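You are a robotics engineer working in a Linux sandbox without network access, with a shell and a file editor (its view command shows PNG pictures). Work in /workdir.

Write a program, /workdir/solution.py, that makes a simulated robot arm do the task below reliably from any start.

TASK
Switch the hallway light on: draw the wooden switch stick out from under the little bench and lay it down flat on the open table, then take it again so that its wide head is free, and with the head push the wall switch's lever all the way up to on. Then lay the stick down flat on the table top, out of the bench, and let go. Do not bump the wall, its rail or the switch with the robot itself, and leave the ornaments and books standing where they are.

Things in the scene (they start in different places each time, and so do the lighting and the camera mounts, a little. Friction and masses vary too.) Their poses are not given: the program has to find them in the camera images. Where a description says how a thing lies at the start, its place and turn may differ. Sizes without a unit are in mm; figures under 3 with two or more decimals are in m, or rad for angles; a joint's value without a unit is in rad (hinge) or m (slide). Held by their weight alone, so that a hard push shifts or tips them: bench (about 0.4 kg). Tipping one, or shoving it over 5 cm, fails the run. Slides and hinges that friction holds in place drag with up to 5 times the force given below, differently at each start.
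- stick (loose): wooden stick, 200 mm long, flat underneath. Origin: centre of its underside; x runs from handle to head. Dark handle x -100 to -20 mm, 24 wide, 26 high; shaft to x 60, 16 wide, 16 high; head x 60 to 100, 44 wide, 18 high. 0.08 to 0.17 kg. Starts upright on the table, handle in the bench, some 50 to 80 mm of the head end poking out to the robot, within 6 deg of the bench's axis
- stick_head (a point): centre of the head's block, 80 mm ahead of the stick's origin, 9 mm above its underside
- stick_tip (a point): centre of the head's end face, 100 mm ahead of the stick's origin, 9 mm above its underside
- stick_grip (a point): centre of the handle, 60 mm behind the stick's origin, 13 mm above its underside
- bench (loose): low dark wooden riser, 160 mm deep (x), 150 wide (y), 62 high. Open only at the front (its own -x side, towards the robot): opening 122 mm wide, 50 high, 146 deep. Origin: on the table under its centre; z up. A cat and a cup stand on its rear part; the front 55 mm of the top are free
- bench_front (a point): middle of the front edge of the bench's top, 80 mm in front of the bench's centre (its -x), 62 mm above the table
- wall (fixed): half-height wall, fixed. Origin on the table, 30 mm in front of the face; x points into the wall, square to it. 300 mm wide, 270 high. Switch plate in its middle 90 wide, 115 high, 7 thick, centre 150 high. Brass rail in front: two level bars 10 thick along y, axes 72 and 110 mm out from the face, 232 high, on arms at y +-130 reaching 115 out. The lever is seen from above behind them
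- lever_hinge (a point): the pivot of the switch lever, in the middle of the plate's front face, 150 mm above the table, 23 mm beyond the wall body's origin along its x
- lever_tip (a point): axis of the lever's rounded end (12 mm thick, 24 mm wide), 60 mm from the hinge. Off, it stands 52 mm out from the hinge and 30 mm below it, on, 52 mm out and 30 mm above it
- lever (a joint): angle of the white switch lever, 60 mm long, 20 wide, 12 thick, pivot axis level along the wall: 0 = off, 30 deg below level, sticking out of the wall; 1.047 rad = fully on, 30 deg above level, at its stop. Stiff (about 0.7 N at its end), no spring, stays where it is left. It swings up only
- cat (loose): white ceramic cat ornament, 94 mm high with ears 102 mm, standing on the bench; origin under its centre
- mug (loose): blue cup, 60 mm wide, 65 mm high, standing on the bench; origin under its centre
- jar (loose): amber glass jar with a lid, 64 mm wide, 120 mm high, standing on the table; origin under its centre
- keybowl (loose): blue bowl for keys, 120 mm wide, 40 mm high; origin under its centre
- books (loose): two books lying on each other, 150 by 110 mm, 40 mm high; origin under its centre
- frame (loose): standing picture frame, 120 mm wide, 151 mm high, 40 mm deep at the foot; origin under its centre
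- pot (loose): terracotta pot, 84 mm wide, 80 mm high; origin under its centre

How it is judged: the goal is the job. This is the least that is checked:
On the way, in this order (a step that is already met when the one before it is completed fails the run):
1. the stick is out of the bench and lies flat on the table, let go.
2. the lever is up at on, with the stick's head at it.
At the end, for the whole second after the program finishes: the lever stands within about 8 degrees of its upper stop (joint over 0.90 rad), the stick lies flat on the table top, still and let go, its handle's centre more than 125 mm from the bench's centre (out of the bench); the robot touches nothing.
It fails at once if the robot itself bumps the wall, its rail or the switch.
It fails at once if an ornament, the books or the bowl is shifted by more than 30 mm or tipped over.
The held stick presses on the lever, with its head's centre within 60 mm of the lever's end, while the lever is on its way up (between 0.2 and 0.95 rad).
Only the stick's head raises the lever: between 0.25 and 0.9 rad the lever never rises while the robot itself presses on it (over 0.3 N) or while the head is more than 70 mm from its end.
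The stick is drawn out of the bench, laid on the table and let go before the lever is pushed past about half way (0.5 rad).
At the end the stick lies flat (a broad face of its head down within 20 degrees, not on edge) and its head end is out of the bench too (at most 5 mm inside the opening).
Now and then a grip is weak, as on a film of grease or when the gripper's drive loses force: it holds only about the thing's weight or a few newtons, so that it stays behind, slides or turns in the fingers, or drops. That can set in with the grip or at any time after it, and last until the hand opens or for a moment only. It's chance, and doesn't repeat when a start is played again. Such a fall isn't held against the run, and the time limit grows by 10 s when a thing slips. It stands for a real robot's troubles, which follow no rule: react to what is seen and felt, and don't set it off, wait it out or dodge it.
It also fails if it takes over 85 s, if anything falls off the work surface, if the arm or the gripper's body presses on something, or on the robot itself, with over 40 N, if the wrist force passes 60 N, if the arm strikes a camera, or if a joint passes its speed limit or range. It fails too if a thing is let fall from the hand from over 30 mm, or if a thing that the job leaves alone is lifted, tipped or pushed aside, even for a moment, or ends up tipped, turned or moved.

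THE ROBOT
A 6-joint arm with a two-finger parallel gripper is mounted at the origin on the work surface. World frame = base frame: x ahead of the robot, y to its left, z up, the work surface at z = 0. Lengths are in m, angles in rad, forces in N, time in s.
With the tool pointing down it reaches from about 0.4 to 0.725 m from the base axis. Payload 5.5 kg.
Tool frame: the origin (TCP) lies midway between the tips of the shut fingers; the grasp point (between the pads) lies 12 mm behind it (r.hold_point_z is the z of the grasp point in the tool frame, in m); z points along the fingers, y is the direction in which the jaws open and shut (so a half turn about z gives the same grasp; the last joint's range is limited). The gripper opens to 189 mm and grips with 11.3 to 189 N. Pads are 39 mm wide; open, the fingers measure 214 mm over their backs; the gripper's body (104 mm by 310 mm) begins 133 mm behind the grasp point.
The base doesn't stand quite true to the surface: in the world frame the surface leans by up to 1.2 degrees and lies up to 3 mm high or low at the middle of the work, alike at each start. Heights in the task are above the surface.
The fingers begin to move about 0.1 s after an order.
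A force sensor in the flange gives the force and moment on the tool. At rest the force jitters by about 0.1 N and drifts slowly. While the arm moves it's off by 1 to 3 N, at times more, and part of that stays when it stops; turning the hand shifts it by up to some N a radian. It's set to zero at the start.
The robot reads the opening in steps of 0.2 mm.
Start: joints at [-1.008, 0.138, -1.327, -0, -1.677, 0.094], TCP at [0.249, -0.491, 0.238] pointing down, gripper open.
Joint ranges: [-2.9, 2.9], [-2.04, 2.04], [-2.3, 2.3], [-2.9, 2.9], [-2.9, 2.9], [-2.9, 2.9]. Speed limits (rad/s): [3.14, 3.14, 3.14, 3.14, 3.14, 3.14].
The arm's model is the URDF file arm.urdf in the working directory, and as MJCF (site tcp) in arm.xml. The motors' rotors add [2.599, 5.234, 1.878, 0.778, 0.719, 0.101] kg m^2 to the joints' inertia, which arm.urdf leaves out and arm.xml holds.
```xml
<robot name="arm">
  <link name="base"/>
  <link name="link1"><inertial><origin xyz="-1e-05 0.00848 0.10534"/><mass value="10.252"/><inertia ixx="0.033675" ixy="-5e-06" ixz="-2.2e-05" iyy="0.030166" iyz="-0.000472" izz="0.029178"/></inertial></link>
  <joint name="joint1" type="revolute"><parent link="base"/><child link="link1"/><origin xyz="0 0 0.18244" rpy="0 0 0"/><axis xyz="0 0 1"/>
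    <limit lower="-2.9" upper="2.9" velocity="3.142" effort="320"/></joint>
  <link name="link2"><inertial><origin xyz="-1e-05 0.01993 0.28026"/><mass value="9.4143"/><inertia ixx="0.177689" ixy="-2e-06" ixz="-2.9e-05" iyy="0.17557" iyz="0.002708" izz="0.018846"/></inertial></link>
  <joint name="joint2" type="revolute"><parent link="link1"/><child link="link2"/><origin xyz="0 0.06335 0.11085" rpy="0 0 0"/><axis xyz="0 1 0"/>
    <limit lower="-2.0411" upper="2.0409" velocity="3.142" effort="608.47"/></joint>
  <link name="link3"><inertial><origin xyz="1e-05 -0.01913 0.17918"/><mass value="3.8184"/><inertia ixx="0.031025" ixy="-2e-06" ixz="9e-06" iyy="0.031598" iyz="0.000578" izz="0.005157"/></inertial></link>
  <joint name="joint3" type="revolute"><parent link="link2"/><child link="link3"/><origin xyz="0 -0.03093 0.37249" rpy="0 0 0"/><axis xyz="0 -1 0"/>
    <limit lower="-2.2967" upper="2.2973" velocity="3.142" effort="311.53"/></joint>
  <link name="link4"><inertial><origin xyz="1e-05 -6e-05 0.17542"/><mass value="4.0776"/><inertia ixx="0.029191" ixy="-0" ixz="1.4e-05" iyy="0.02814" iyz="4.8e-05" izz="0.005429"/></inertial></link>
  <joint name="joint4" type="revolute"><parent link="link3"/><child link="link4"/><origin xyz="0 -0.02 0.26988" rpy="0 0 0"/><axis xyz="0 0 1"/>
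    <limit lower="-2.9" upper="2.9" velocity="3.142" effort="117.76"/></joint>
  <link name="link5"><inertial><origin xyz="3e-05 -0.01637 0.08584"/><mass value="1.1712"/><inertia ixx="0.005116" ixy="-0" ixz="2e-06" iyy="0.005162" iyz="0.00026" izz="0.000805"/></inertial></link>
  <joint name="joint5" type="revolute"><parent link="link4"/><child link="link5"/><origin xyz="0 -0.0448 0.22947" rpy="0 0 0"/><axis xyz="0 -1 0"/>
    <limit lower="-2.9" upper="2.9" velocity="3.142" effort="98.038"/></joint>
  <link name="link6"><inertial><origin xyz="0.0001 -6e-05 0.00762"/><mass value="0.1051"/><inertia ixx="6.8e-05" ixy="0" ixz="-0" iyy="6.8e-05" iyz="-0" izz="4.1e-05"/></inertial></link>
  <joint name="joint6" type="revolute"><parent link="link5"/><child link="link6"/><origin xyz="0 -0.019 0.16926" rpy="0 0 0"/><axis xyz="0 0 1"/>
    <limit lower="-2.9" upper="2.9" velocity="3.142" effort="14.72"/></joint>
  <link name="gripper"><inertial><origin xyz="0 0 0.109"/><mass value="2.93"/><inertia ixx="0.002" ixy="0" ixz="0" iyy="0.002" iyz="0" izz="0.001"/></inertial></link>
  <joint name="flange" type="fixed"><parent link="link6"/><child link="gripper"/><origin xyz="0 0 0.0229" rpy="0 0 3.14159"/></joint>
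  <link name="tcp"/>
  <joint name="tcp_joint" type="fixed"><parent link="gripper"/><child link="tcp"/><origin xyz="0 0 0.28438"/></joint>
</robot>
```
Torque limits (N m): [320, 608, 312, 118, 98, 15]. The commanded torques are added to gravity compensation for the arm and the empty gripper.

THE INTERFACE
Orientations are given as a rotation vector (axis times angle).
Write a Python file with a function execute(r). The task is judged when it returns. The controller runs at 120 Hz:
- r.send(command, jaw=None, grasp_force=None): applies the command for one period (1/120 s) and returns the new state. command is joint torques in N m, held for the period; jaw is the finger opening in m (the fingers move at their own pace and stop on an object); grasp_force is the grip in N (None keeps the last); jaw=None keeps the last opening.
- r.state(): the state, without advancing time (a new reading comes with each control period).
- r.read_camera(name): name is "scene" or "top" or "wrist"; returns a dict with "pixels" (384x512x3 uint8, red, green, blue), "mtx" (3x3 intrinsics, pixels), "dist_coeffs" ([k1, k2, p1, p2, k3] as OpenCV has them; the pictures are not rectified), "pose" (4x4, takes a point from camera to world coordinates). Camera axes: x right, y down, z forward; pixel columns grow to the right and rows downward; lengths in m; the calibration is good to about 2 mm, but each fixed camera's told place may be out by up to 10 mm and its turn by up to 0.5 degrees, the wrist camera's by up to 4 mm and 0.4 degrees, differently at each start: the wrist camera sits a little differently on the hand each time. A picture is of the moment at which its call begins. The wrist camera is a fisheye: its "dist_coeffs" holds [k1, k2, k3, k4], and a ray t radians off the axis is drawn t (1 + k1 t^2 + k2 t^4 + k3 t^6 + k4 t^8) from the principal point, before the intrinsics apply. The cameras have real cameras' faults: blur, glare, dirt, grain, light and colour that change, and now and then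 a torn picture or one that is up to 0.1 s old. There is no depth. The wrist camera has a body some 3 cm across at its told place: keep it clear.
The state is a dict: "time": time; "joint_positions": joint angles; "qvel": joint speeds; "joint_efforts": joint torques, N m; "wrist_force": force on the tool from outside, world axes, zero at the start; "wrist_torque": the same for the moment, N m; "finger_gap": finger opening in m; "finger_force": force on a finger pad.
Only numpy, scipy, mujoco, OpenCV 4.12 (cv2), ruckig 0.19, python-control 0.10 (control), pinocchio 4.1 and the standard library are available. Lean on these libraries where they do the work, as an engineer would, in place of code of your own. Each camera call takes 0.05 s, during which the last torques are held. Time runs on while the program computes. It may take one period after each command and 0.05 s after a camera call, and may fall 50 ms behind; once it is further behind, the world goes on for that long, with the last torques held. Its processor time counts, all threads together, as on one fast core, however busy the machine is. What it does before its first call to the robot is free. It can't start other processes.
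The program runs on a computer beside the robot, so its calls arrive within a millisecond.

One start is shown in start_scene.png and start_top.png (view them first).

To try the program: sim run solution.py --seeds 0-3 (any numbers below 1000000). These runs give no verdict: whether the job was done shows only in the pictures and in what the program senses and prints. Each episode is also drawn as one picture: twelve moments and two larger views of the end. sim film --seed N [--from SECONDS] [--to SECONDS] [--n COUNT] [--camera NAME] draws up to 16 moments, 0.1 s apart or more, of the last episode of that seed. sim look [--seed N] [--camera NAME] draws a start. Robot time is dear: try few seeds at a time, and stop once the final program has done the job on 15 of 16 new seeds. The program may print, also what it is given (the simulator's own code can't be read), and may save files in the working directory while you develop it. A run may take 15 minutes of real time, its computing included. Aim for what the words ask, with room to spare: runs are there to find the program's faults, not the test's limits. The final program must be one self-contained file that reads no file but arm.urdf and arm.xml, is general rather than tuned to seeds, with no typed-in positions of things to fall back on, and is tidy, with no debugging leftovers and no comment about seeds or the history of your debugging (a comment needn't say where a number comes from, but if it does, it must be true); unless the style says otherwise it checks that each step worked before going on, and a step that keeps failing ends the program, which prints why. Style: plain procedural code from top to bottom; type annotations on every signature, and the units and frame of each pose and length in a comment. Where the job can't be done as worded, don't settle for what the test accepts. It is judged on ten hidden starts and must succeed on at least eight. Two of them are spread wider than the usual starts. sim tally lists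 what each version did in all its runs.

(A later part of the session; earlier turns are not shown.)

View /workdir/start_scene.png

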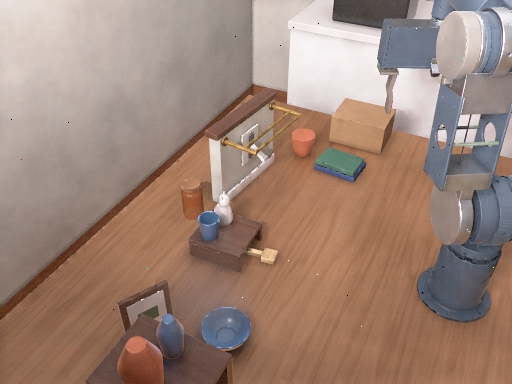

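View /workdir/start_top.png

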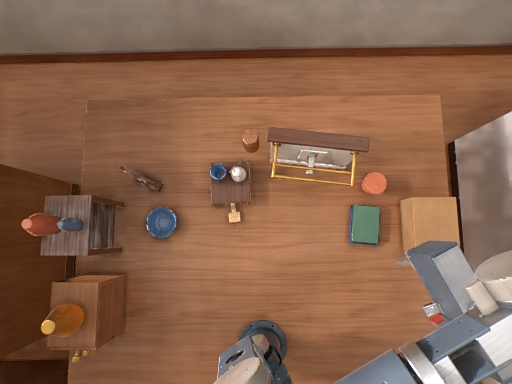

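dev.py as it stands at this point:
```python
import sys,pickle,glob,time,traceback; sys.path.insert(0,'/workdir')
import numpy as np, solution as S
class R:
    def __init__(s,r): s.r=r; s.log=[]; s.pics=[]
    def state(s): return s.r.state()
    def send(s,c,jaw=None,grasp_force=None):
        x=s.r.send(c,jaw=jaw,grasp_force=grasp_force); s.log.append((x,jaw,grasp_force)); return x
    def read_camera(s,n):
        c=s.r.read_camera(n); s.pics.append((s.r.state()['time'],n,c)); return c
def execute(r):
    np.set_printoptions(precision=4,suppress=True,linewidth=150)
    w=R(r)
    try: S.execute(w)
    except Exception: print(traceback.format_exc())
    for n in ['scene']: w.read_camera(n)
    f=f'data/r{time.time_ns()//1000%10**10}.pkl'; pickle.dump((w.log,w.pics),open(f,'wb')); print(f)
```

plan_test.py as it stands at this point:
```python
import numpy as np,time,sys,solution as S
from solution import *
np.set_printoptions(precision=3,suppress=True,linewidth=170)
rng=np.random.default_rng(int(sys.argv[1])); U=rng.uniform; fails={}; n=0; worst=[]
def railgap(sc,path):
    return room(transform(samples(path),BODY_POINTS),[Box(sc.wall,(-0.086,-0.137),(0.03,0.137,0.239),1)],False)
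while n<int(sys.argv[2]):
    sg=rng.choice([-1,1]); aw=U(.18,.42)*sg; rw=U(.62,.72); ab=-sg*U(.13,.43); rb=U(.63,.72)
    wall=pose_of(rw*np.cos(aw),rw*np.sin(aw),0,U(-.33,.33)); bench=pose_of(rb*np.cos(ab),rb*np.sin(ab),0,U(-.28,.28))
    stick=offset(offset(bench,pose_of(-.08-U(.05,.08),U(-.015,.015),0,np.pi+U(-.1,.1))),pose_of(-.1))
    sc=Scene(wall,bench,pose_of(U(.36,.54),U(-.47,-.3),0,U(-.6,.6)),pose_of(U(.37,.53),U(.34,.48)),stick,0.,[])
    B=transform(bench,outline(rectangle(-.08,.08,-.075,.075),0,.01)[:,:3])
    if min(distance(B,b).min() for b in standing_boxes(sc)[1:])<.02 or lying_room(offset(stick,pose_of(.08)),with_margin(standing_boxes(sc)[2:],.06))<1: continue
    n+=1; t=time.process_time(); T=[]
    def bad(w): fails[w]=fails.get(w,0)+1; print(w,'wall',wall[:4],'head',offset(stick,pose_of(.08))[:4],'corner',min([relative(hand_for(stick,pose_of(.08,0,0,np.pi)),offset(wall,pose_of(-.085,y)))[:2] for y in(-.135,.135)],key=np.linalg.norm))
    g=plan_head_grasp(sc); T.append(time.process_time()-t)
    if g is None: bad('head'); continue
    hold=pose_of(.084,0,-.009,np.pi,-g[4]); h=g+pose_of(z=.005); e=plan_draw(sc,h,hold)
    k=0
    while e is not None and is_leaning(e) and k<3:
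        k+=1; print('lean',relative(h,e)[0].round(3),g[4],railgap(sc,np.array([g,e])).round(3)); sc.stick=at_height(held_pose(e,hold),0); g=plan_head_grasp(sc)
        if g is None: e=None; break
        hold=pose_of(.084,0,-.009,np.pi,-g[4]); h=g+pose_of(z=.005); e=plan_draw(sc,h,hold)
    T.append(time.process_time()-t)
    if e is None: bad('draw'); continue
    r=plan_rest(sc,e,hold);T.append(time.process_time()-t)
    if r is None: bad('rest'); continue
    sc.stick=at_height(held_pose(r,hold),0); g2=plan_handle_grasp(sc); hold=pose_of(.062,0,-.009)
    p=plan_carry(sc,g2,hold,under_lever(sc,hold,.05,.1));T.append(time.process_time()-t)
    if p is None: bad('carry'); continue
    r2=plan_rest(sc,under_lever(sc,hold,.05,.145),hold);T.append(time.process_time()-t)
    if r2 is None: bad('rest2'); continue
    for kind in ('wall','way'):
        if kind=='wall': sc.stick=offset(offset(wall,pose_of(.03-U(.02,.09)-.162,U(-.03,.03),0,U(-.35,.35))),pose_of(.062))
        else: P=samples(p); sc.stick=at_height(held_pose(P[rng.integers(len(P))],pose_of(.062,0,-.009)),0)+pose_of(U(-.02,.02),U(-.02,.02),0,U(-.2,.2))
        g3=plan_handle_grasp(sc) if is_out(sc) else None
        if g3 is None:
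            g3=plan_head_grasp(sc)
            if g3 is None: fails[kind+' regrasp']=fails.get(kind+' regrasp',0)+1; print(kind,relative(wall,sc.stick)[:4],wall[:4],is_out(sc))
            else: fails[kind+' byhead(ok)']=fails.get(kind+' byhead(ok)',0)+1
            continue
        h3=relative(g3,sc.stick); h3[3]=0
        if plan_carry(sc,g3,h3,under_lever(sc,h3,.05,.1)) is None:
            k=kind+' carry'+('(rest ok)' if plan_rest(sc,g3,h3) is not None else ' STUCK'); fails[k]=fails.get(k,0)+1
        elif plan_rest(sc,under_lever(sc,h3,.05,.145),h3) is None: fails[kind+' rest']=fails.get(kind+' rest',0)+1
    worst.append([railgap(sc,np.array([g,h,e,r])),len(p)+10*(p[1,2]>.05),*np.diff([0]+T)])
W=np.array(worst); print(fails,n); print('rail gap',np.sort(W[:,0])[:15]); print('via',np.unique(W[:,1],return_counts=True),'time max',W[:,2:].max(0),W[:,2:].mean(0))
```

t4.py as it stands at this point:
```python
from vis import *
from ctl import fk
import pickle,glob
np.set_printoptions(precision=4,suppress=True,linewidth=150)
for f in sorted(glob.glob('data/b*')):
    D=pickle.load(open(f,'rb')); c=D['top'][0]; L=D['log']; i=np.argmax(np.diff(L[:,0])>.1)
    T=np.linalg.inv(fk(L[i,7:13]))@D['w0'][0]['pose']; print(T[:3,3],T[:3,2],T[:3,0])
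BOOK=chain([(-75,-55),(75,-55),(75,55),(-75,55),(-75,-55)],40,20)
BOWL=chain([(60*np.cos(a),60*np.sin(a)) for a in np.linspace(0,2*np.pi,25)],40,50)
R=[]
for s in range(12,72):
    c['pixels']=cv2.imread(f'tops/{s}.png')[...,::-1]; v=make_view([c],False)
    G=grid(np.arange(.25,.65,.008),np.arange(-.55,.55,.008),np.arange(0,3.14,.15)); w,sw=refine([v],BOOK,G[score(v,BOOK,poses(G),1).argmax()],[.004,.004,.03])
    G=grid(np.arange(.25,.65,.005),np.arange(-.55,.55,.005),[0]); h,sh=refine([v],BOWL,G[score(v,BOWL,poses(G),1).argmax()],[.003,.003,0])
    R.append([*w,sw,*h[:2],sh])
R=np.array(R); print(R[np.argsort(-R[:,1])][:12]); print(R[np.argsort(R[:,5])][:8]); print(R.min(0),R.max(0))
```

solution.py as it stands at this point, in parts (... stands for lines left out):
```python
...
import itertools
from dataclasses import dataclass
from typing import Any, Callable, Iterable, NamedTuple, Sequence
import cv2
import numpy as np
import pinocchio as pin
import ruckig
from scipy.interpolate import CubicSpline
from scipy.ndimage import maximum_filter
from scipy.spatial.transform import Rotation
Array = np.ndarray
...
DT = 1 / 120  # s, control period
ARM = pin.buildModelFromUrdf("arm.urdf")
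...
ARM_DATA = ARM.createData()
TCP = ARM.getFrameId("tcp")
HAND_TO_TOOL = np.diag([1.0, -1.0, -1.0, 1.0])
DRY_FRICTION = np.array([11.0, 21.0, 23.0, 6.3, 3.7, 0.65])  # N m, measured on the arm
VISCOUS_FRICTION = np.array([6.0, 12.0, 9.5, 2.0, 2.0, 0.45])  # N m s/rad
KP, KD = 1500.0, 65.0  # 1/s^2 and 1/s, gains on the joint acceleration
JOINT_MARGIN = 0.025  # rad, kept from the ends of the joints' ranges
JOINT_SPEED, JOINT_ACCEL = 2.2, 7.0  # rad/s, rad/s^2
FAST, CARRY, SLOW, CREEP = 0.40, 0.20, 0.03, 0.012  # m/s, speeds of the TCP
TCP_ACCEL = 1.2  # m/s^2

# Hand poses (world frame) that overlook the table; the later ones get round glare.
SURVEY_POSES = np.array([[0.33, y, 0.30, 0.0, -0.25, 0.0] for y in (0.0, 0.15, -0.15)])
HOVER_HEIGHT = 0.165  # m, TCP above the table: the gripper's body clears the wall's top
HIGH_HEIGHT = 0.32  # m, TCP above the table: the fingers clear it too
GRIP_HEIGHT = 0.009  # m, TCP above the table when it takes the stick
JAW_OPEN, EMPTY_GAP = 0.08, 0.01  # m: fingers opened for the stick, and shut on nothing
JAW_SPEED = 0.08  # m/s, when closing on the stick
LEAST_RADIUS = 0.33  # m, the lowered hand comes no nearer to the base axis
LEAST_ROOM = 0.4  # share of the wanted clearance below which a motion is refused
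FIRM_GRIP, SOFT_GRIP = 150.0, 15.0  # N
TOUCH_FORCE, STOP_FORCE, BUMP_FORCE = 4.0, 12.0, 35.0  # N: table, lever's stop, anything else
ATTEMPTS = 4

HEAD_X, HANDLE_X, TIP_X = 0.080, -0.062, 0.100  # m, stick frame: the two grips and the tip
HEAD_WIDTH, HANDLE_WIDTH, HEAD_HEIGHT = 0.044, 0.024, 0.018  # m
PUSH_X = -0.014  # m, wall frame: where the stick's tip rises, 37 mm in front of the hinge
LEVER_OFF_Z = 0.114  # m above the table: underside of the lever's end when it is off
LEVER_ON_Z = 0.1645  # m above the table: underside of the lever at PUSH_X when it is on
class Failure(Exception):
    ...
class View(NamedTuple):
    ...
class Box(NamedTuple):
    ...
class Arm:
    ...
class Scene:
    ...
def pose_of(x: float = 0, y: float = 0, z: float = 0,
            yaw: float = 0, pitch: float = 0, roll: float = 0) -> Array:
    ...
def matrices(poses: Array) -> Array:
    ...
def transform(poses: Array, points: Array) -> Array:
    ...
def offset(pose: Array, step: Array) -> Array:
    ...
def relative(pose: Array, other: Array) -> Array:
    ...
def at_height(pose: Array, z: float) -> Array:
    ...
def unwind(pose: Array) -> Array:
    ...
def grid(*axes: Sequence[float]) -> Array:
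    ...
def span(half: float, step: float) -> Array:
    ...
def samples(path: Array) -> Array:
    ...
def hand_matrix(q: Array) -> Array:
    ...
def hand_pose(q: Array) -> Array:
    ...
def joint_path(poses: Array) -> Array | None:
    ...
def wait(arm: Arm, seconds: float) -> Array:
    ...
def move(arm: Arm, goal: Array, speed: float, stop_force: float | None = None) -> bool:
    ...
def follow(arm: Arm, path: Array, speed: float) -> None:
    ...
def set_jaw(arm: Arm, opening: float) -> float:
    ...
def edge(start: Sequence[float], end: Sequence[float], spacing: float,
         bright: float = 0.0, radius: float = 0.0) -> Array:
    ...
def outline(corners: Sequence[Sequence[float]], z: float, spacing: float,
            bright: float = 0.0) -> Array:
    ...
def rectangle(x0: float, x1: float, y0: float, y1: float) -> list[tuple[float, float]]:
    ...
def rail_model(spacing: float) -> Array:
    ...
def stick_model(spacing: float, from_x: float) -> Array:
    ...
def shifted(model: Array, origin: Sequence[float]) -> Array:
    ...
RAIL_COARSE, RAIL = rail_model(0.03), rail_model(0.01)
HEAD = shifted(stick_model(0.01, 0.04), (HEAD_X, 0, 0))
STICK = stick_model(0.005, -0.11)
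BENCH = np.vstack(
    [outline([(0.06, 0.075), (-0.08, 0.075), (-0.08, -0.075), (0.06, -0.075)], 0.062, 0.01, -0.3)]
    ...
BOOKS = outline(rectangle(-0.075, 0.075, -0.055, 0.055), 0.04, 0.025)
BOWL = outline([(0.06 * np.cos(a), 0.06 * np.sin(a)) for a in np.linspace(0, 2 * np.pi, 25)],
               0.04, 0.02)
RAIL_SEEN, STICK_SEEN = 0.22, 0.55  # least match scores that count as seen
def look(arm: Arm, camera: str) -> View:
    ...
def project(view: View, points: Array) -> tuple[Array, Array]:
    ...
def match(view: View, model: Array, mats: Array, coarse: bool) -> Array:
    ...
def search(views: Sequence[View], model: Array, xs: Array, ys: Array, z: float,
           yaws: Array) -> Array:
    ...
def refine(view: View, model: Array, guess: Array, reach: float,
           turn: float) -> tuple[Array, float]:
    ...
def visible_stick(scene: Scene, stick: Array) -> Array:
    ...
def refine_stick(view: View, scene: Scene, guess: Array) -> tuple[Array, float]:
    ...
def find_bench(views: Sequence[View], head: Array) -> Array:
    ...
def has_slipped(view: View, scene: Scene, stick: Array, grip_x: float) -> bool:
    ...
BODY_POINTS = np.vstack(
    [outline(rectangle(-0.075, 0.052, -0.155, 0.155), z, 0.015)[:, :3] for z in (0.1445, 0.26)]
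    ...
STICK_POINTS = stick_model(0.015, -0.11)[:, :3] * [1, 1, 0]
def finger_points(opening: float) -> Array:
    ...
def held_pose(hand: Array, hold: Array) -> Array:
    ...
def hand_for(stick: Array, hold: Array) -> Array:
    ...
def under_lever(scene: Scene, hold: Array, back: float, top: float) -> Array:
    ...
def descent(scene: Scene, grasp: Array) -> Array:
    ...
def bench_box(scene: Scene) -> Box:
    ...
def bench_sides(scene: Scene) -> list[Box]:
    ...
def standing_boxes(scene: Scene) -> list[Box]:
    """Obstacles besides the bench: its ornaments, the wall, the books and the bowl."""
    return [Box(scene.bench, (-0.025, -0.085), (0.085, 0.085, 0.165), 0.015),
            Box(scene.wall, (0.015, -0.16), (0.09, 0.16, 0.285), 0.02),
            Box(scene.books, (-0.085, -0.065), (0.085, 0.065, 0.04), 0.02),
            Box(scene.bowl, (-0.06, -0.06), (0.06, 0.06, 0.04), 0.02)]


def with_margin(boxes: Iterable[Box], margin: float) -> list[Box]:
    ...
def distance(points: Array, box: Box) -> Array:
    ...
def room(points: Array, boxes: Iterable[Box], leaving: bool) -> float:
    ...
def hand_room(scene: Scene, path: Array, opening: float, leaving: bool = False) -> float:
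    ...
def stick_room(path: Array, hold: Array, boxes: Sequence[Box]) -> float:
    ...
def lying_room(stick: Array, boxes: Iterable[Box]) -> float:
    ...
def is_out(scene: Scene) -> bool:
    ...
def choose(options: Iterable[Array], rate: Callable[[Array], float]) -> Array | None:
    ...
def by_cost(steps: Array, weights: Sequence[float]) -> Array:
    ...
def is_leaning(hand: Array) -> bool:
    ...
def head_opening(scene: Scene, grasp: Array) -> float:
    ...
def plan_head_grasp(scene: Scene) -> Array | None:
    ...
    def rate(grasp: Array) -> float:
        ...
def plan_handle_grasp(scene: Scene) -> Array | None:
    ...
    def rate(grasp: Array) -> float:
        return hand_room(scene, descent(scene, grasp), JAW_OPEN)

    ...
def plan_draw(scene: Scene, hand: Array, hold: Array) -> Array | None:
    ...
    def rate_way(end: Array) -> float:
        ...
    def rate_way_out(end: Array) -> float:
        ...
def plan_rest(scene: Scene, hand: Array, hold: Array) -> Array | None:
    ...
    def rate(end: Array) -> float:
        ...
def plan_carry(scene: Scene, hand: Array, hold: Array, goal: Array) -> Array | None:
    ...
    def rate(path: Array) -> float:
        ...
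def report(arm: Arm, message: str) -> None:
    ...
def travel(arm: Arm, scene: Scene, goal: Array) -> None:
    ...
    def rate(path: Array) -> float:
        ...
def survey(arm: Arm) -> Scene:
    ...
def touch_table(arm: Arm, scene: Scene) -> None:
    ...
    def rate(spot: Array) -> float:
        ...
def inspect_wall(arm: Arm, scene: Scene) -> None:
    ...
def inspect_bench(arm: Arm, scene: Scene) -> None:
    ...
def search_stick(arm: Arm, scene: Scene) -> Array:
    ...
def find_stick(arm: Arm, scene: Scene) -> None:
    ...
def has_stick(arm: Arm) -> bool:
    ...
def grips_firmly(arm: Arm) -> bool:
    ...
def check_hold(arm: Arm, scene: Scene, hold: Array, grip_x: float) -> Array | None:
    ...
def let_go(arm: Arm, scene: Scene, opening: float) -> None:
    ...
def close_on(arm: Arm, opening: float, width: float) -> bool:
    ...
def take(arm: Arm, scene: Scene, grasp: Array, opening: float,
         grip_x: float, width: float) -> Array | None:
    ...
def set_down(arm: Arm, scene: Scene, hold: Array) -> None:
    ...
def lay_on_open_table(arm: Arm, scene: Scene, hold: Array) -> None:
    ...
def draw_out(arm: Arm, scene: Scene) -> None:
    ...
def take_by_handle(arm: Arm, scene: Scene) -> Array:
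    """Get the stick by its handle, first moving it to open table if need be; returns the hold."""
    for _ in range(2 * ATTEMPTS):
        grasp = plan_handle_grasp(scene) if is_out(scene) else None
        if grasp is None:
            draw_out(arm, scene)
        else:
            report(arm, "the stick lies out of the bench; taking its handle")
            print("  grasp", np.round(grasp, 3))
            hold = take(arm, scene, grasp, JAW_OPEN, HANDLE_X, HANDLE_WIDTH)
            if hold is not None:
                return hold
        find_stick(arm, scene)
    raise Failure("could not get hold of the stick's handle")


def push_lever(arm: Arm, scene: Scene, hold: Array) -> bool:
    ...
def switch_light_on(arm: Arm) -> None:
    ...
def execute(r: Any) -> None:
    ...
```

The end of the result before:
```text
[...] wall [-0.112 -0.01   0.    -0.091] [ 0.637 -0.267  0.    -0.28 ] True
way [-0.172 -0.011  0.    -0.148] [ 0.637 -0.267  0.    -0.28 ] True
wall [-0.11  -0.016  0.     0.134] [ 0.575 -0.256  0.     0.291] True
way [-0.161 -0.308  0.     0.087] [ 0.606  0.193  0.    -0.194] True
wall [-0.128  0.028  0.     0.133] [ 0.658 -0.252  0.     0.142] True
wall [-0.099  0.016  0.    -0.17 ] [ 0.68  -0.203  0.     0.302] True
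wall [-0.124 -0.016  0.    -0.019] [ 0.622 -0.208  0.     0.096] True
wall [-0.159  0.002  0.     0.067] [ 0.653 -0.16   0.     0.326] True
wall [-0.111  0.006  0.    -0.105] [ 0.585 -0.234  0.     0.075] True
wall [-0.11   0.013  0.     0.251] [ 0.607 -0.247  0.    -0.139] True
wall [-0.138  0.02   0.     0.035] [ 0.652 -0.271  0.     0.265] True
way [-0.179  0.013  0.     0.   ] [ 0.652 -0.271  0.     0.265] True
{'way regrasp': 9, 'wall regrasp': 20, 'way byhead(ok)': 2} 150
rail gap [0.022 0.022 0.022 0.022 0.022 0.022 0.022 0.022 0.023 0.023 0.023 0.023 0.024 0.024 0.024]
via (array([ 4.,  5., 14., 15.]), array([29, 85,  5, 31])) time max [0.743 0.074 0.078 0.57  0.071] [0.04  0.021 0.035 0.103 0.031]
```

```bash
cd /workdir; python3 - <<'E'
s=open('solution.py').read()
def rep(a,b):
    global s
    assert a in s,a
    s=s.replace(a,b)
rep("JAW_OPEN, EMPTY_GAP = 0.08, 0.01  # m: fingers opened for the stick, and shut on nothing\n","JAW_OPEN, JAW_NARROW = 0.08, 0.054  # m, openings for the head and for the handle\nEMPTY_GAP = 0.01  # m, fingers closer than this hold nothing\n")
rep("        return hand_room(scene, descent(scene, grasp), JAW_OPEN)\n","        return hand_room(scene, descent(scene, grasp), JAW_NARROW)\n")
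rep("take(arm, scene, grasp, JAW_OPEN, HANDLE_X","take(arm, scene, grasp, JAW_NARROW, HANDLE_X")
rep("(0.085, 0.065, 0.04), 0.02)","(0.085, 0.065, 0.04), 0.015)")
rep("(0.06, 0.06, 0.04), 0.02)","(0.06, 0.06, 0.04), 0.015)")
open('solution.py','w').write(s)
s=open('plan_test.py').read()
s=s.replace("    B=transform","""    if len(sys.argv)>3:
        L=np.load('layouts.npy'); wall,head,books,bowl=L[n%len(L)]; stick=offset(head,pose_of(-.08)); bench=offset(head,pose_of(-U(.11,.14),U(-.015,.015),0,np.pi+U(-.1,.1))); sc=Scene(wall,bench,books,bowl,stick,0.,[])
    B=transform""").replace("    if min(distance(B","    if len(sys.argv)==3 and (min(distance(B").replace("<1: continue","<1): continue")
open('plan_test.py','w').write(s)
E
export OMP_NUM_THREADS=1 OPENBLAS_NUM_THREADS=1; cat > t5.py <<'E'
import pickle,cv2,numpy as np,solution as S
from solution import *
c=pickle.load(open('data/b03.pkl','rb'))['top'][0]
class R:
    def send(s,*a,**k): return {'wrist_force':np.zeros(3)}
    def read_camera(s,n): return c
L=[]
for s in range(12,72):
    if s==61: continue
    c['pixels']=cv2.imread(f'tops/{s}.png')[...,::-1].copy(); v=[look(Arm(R(),None,0),'top')]
    w=refine(v[0],RAIL,search(v,RAIL_COARSE,np.arange(0.5,0.82,0.008),span(0.42,0.012),0.,span(0.6,0.1)),.015,.08)[0]
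    h=refine(v[0],HEAD,search(v,HEAD,np.arange(0.4,0.7,0.005),span(0.4,0.005),0.,np.pi+span(0.6,0.2)),.015,.2)[0]
    L.append([w,h,search(v,BOOKS,np.arange(0.25,0.65,0.01),span(0.55,0.01),0.,span(1.5,.15)),search(v,BOWL,np.arange(0.25,0.65,0.005),span(0.55,0.005),0.,np.zeros(1))])
np.save('layouts.npy',np.array(L))
E
python3 t5.py; for i in 1 2 3; do python3 plan_test.py $i 118 real | grep -v ^lean > o$i.txt & done; wait; cat o?.txt
```

```text
wall [-0.155  0.042  0.     0.283] [ 0.637  0.253  0.    -0.115] True
wall [-0.143  0.022  0.    -0.06 ] [ 0.662 -0.256  0.    -0.045] True
wall [-0.123  0.004  0.    -0.259] [ 0.604  0.241  0.    -0.195] True
wall [-0.135 -0.026  0.    -0.326] [ 0.635 -0.169  0.     0.315] True
wall [-0.153 -0.032  0.    -0.133] [ 0.662 -0.256  0.    -0.045] True
wall [-0.147 -0.035  0.    -0.23 ] [ 0.668 -0.232  0.     0.085] True
{'wall regrasp': 6, 'wall carry(rest ok)': 1, 'way byhead(ok)': 1} 118
rail gap [0.022 0.022 0.022 0.022 0.022 0.022 0.022 0.022 0.022 0.022 0.023 0.023 0.023 0.023 0.023]
via (array([ 4.,  5., 14., 15.]), array([21, 81,  4, 12])) time max [0.671 2.264 2.559 0.624 0.068] [0.029 0.088 0.058 0.085 0.03 ]
way [-0.158  0.018  0.    -0.092] [ 0.604  0.241  0.    -0.195] True
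way [-0.161 -0.02   0.    -0.122] [ 0.671 -0.222  0.     0.13 ] True
wall [-0.102  0.021  0.    -0.065] [ 0.637  0.253  0.    -0.115] True
wall [-0.138 -0.033  0.    -0.214] [ 0.648 -0.239  0.    -0.005] True
way [-0.159 -0.005  0.     0.124] [ 0.648 -0.239  0.    -0.005] True
wall [-0.156 -0.017  0.    -0.211] [ 0.662 -0.256  0.    -0.045] True
wall [-0.159 -0.014  0.     0.   ] [ 0.668 -0.232  0.     0.085] True
wall [-0.13   0.01   0.    -0.094] [ 0.604  0.241  0.    -0.195] True
way [-0.103 -0.426  0.     0.146] [ 0.604  0.241  0.    -0.195] False
wall [-0.134 -0.005  0.     0.241] [ 0.671 -0.222  0.     0.13 ] True
way [-0.177  0.006  0.     0.183] [ 0.671 -0.222  0.     0.13 ] True
way [-0.203  0.164  0.    -0.738] [ 0.613 -0.14   0.     0.175] True
wall [-0.122 -0.008  0.     0.192] [ 0.668 -0.232  0.     0.085] True
{'way regrasp': 6, 'wall carry(rest ok)': 2, 'wall regrasp': 7, 'way byhead(ok)': 1} 118
rail gap [0.022 0.022 0.022 0.022 0.022 0.022 0.022 0.022 0.022 0.022 0.022 0.022 0.022 0.023 0.023]
via (array([ 4.,  5., 14., 15.]), array([22, 80,  3, 13])) time max [0.763 2.489 2.566 0.594 0.067] [0.034 0.084 0.057 0.084 0.029]
wall [-0.091  0.002  0.     0.188] [ 0.604  0.241  0.    -0.195] True
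way [-0.101 -0.433  0.    -0.125] [ 0.604  0.241  0.    -0.195] False
wall [-0.136 -0.017  0.     0.103] [ 0.648 -0.239  0.    -0.005] True
way [-0.144 -0.019  0.    -0.153] [ 0.662 -0.256  0.    -0.045] True
wall [-0.159  0.027  0.     0.348] [ 0.668 -0.232  0.     0.085] True
wall [-0.119 -0.018  0.    -0.335] [ 0.604  0.241  0.    -0.195] True
wall [-0.139 -0.005  0.    -0.308] [ 0.637  0.253  0.    -0.115] True
way [-0.151  0.002  0.     0.006] [ 0.637  0.253  0.    -0.115] True
wall [-0.145 -0.021  0.    -0.089] [ 0.635 -0.169  0.     0.315] True
wall [-0.142 -0.032  0.    -0.033] [ 0.662 -0.256  0.    -0.045] True
way [-0.157 -0.012  0.     0.048] [ 0.662 -0.256  0.    -0.045] True
{'wall regrasp': 7, 'way regrasp': 4, 'wall carry(rest ok)': 1, 'way byhead(ok)': 1} 118
rail gap [0.022 0.022 0.022 0.022 0.022 0.022 0.022 0.022 0.022 0.022 0.022 0.023 0.023 0.023 0.023]
via (array([ 4.,  5., 14., 15.]), array([23, 79,  3, 13])) time max [0.507 2.493 2.615 0.603 0.068] [0.031 0.068 0.055 0.081 0.03 ]
```

```bash
cd /workdir; for s in 61 37 34 1; do sim run dev.py --seeds $s | grep -v '^1 run'; done
```

```text
seed 61: ran (38.99 s, 1.36 s of it while the program computed)
  peaks (forces smoothed over 0.04 s; joint_speed as a share of its limit): {'wrist_N': 12.18, 'joint_speed': 0.7}
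  printed:
      survey 0.35 0.93
      wall [ 0.6377  0.2584 -0.0001  0.265   0.      0.    ] -> [ 0.6441  0.258  -0.0001  0.245   0.      0.    ] 0.38
      head [ 0.6106 -0.1223 -0.0001  3.4866  0.      0.    ] -> [ 0.6122 -0.1254 -0.0001  3.4866  0.      0.    ] 1.00
     10.4 s  found the wall, the bench and the stick
      bench [-0.039  0.006  0.    -3.142  0.     0.   ] -0.00012373824161387992 [ 0.38 -0.4 ] [0.415 0.415]
      grasp [ 0.533 -0.154  0.009  0.345  0.     0.   ] [ 0.084  0.     0.009 -3.142  0.     0.   ]
      in hand [ 0.    0.    0.    0.   -0.14  0.  ] 0.45 0.45
      hold [ 0.0839  0.     -0.0092  3.1417  0.0004 -0.0001] -> [ 0.0844  0.0014 -0.0092  3.1467  0.0001 -0.0003] 0.66
      stick [ 0.3802 -0.15   -0.0001  4.1832  0.      0.    ] -> [ 0.3808 -0.1497 -0.0001  4.1782  0.      0.    ] 0.84
     19.2 s  the stick lies out of the bench; taking its handle
      grasp [ 0.412 -0.096  0.009 -2.105  0.     0.   ]
      in hand [0.    0.003 0.    0.    0.07  0.   ] 0.42 0.42
      hold [ 0.0621  0.     -0.0091  6.2833 -0.0003 -0.    ] -> [ 0.0616  0.0026 -0.0091  6.2883 -0.0007 -0.0001] 0.53
      push True 0.0018
     33.2 s  felt the lever reach its stop
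      stick [ 0.4701  0.2    -0.0001  6.283   0.      0.    ] -> [ 0.4666  0.2009 -0.0001  6.278   0.      0.    ] 0.73
     37.6 s  done: the lever is up and the stick lies flat on the table
    data/r6802944130.pkl
seed 61 drawn, picture: /workdir/pics/film_20_61.png
seed 37: ran (49.11 s, 2.03 s of it while the program computed)
  peaks (forces smoothed over 0.04 s; joint_speed as a share of its limit): {'wrist_N': 12.2, 'joint_speed': 0.7}
  printed:
      survey 0.42 1.06
      wall [ 0.611   0.1495  0.0001 -0.015   0.      0.    ] -> [ 0.6105  0.147   0.0001 -0.015   0.      0.    ] 0.38
      head [ 0.6115 -0.1181  0.0001  3.0716  0.      0.    ] -> [ 0.6137 -0.1212  0.0001  3.0466  0.      0.    ] 1.04
     10.4 s  found the wall, the bench and the stick
      bench [-0.054  0.009  0.    -3.202  0.     0.   ] 5.160703562256952e-05 [ 0.47 -0.45] [0.48 0.33]
      grasp [ 0.53  -0.17   0.009  0.005  0.     0.   ] [ 0.078  0.056  0.009 -3.042  0.     0.   ]
      in hand [ 0.    -0.003  0.     0.15   0.     0.   ] 0.18 0.18
      hold [ 0.0838 -0.004  -0.0092  3.0916  0.0003 -0.    ] -> [ 0.0864  0.0196 -0.0092  3.3616 -0.0001 -0.0001] 0.50
      stick [ 0.4102 -0.1999  0.0001  2.0999  0.      0.    ] -> [ 0.4332 -0.1979  0.0001  2.3449  0.      0.    ] 0.78
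      grasp [ 0.374 -0.138  0.009 -0.797  0.     0.   ] [ 0.084  0.     0.009 -3.142  0.     0.   ]
     24.7 s  the grip is weak; gripping anew
      in hand [ 0.    0.    0.    0.   -0.07  0.  ] 0.57 0.57
      hold [ 0.084  -0.     -0.0091  3.1416  0.0001 -0.0002] -> [ 0.0805 -0.0001 -0.0091  3.1466 -0.0002 -0.    ] 0.80
      stick [ 0.4101 -0.2001  0.0001  2.1     0.      0.    ] -> [ 0.412  -0.2042  0.0001  2.095   0.      0.    ] 0.87
     30.0 s  the stick lies out of the bench; taking its handle
      grasp [ 0.443 -0.258  0.009  2.095  0.     0.   ]
      in hand [0.006 0.    0.    0.    0.14  0.   ] 0.41 0.41
      hold [ 0.062   0.     -0.0092  0.     -0.0001  0.0002] -> [ 0.0675  0.0003 -0.0092 -0.01   -0.0005  0.0002] 0.47
      push True 0.0011
     43.3 s  felt the lever reach its stop
      stick [ 0.44    0.15    0.0001 -0.0005  0.      0.    ] -> [ 0.44    0.15    0.0001 -0.0005  0.      0.    ] 0.72
     47.7 s  done: the lever is up and the stick lies flat on the table
    data/r6863262921.pkl
seed 37 drawn, picture: /workdir/pics/film_21_37.png
seed 34: ran (17.3 s, 1.68 s of it while the program computed)
  peaks (forces smoothed over 0.04 s; joint_speed as a share of its limit): {'wrist_N': 11.96, 'joint_speed': 0.46}
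  printed:
      survey 0.39 1.07
      wall [ 0.657  -0.1083 -0.0012  0.1     0.      0.    ] -> [ 0.6589 -0.1121 -0.0012  0.105   0.      0.    ] 0.45
      head [ 0.5926  0.1468 -0.0012  3.3416  0.      0.    ] -> [ 0.5952  0.1492 -0.0012  3.3466  0.      0.    ] 1.08
     10.3 s  found the wall, the bench and the stick
      bench [-0.037  0.013  0.    -3.082  0.     0.   ] -0.0011886367316948365 [ 0.42 -0.44] [0.39 0.4 ]
      grasp [ 0.513  0.133  0.008 -0.045 -0.15   0.   ] [ 0.084 -0.001  0.009 -3.392 -0.15   0.   ]
     15.9 s  stopped: the hand cannot reach [ 0.394  0.116  0.003 -0.046 -0.15   0.001]
    data/r6890545581.pkl
seed 34 drawn, picture: /workdir/pics/film_22_34.png
seed 1: ran (40.01 s, 1.87 s of it while the program computed)
  peaks (forces smoothed over 0.04 s; joint_speed as a share of its limit): {'wrist_N': 12.36, 'joint_speed': 0.7}
  printed:
      survey 0.38 1.24
      wall [ 0.6316  0.2157 -0.0004  0.165   0.      0.    ] -> [ 0.6296  0.2154 -0.0004  0.19    0.      0.    ] 0.37
      head [ 0.6212 -0.116  -0.0004  3.0216  0.      0.    ] -> [ 0.6224 -0.1142 -0.0004  3.0516  0.      0.    ] 1.14
     10.5 s  found the wall, the bench and the stick
      bench [-0.057  0.008  0.    -3.172  0.     0.   ] -0.00038171043334916943 [ 0.36 -0.35] [0.52 0.4 ]
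      grasp [ 0.538 -0.115  0.009 -0.09   0.     0.   ] [ 0.084  0.008  0.009 -3.142  0.     0.   ]
     14.6 s  the grip is weak; gripping anew
      in hand [-0.003 -0.003  0.     0.    -0.07   0.   ] 0.50 0.50
      hold [ 0.0839 -0.     -0.0092  3.1415  0.0002  0.0004] -> [ 0.0874  0.0023 -0.0092  3.1265 -0.0002  0.0004] 0.66
      stick [ 0.4101 -0.1502 -0.0004  2.1001  0.      0.    ] -> [ 0.41   -0.1479 -0.0004  2.1251  0.      0.    ] 0.89
     21.0 s  the stick lies out of the bench; taking its handle
      grasp [ 0.443 -0.201  0.009  2.125  0.     0.   ]
      in hand [-0.003  0.003  0.     0.     0.     0.   ] 0.58 0.58
      hold [ 0.0621 -0.     -0.0092 -0.0001 -0.0004 -0.0002] -> [ 0.0586  0.0022 -0.0092  0.0099 -0.0005  0.0006] 0.84
      push True 0.0005
     34.2 s  felt the lever reach its stop
      stick [ 0.4702  0.1997 -0.0004  0.3501  0.      0.    ] -> [ 0.4656  0.1993 -0.0004  0.3601  0.      0.    ] 0.80
     38.6 s  done: the lever is up and the stick lies flat on the table
    data/r6940033091.pkl
seed 1 drawn, picture: /workdir/pics/film_23_1.png
```

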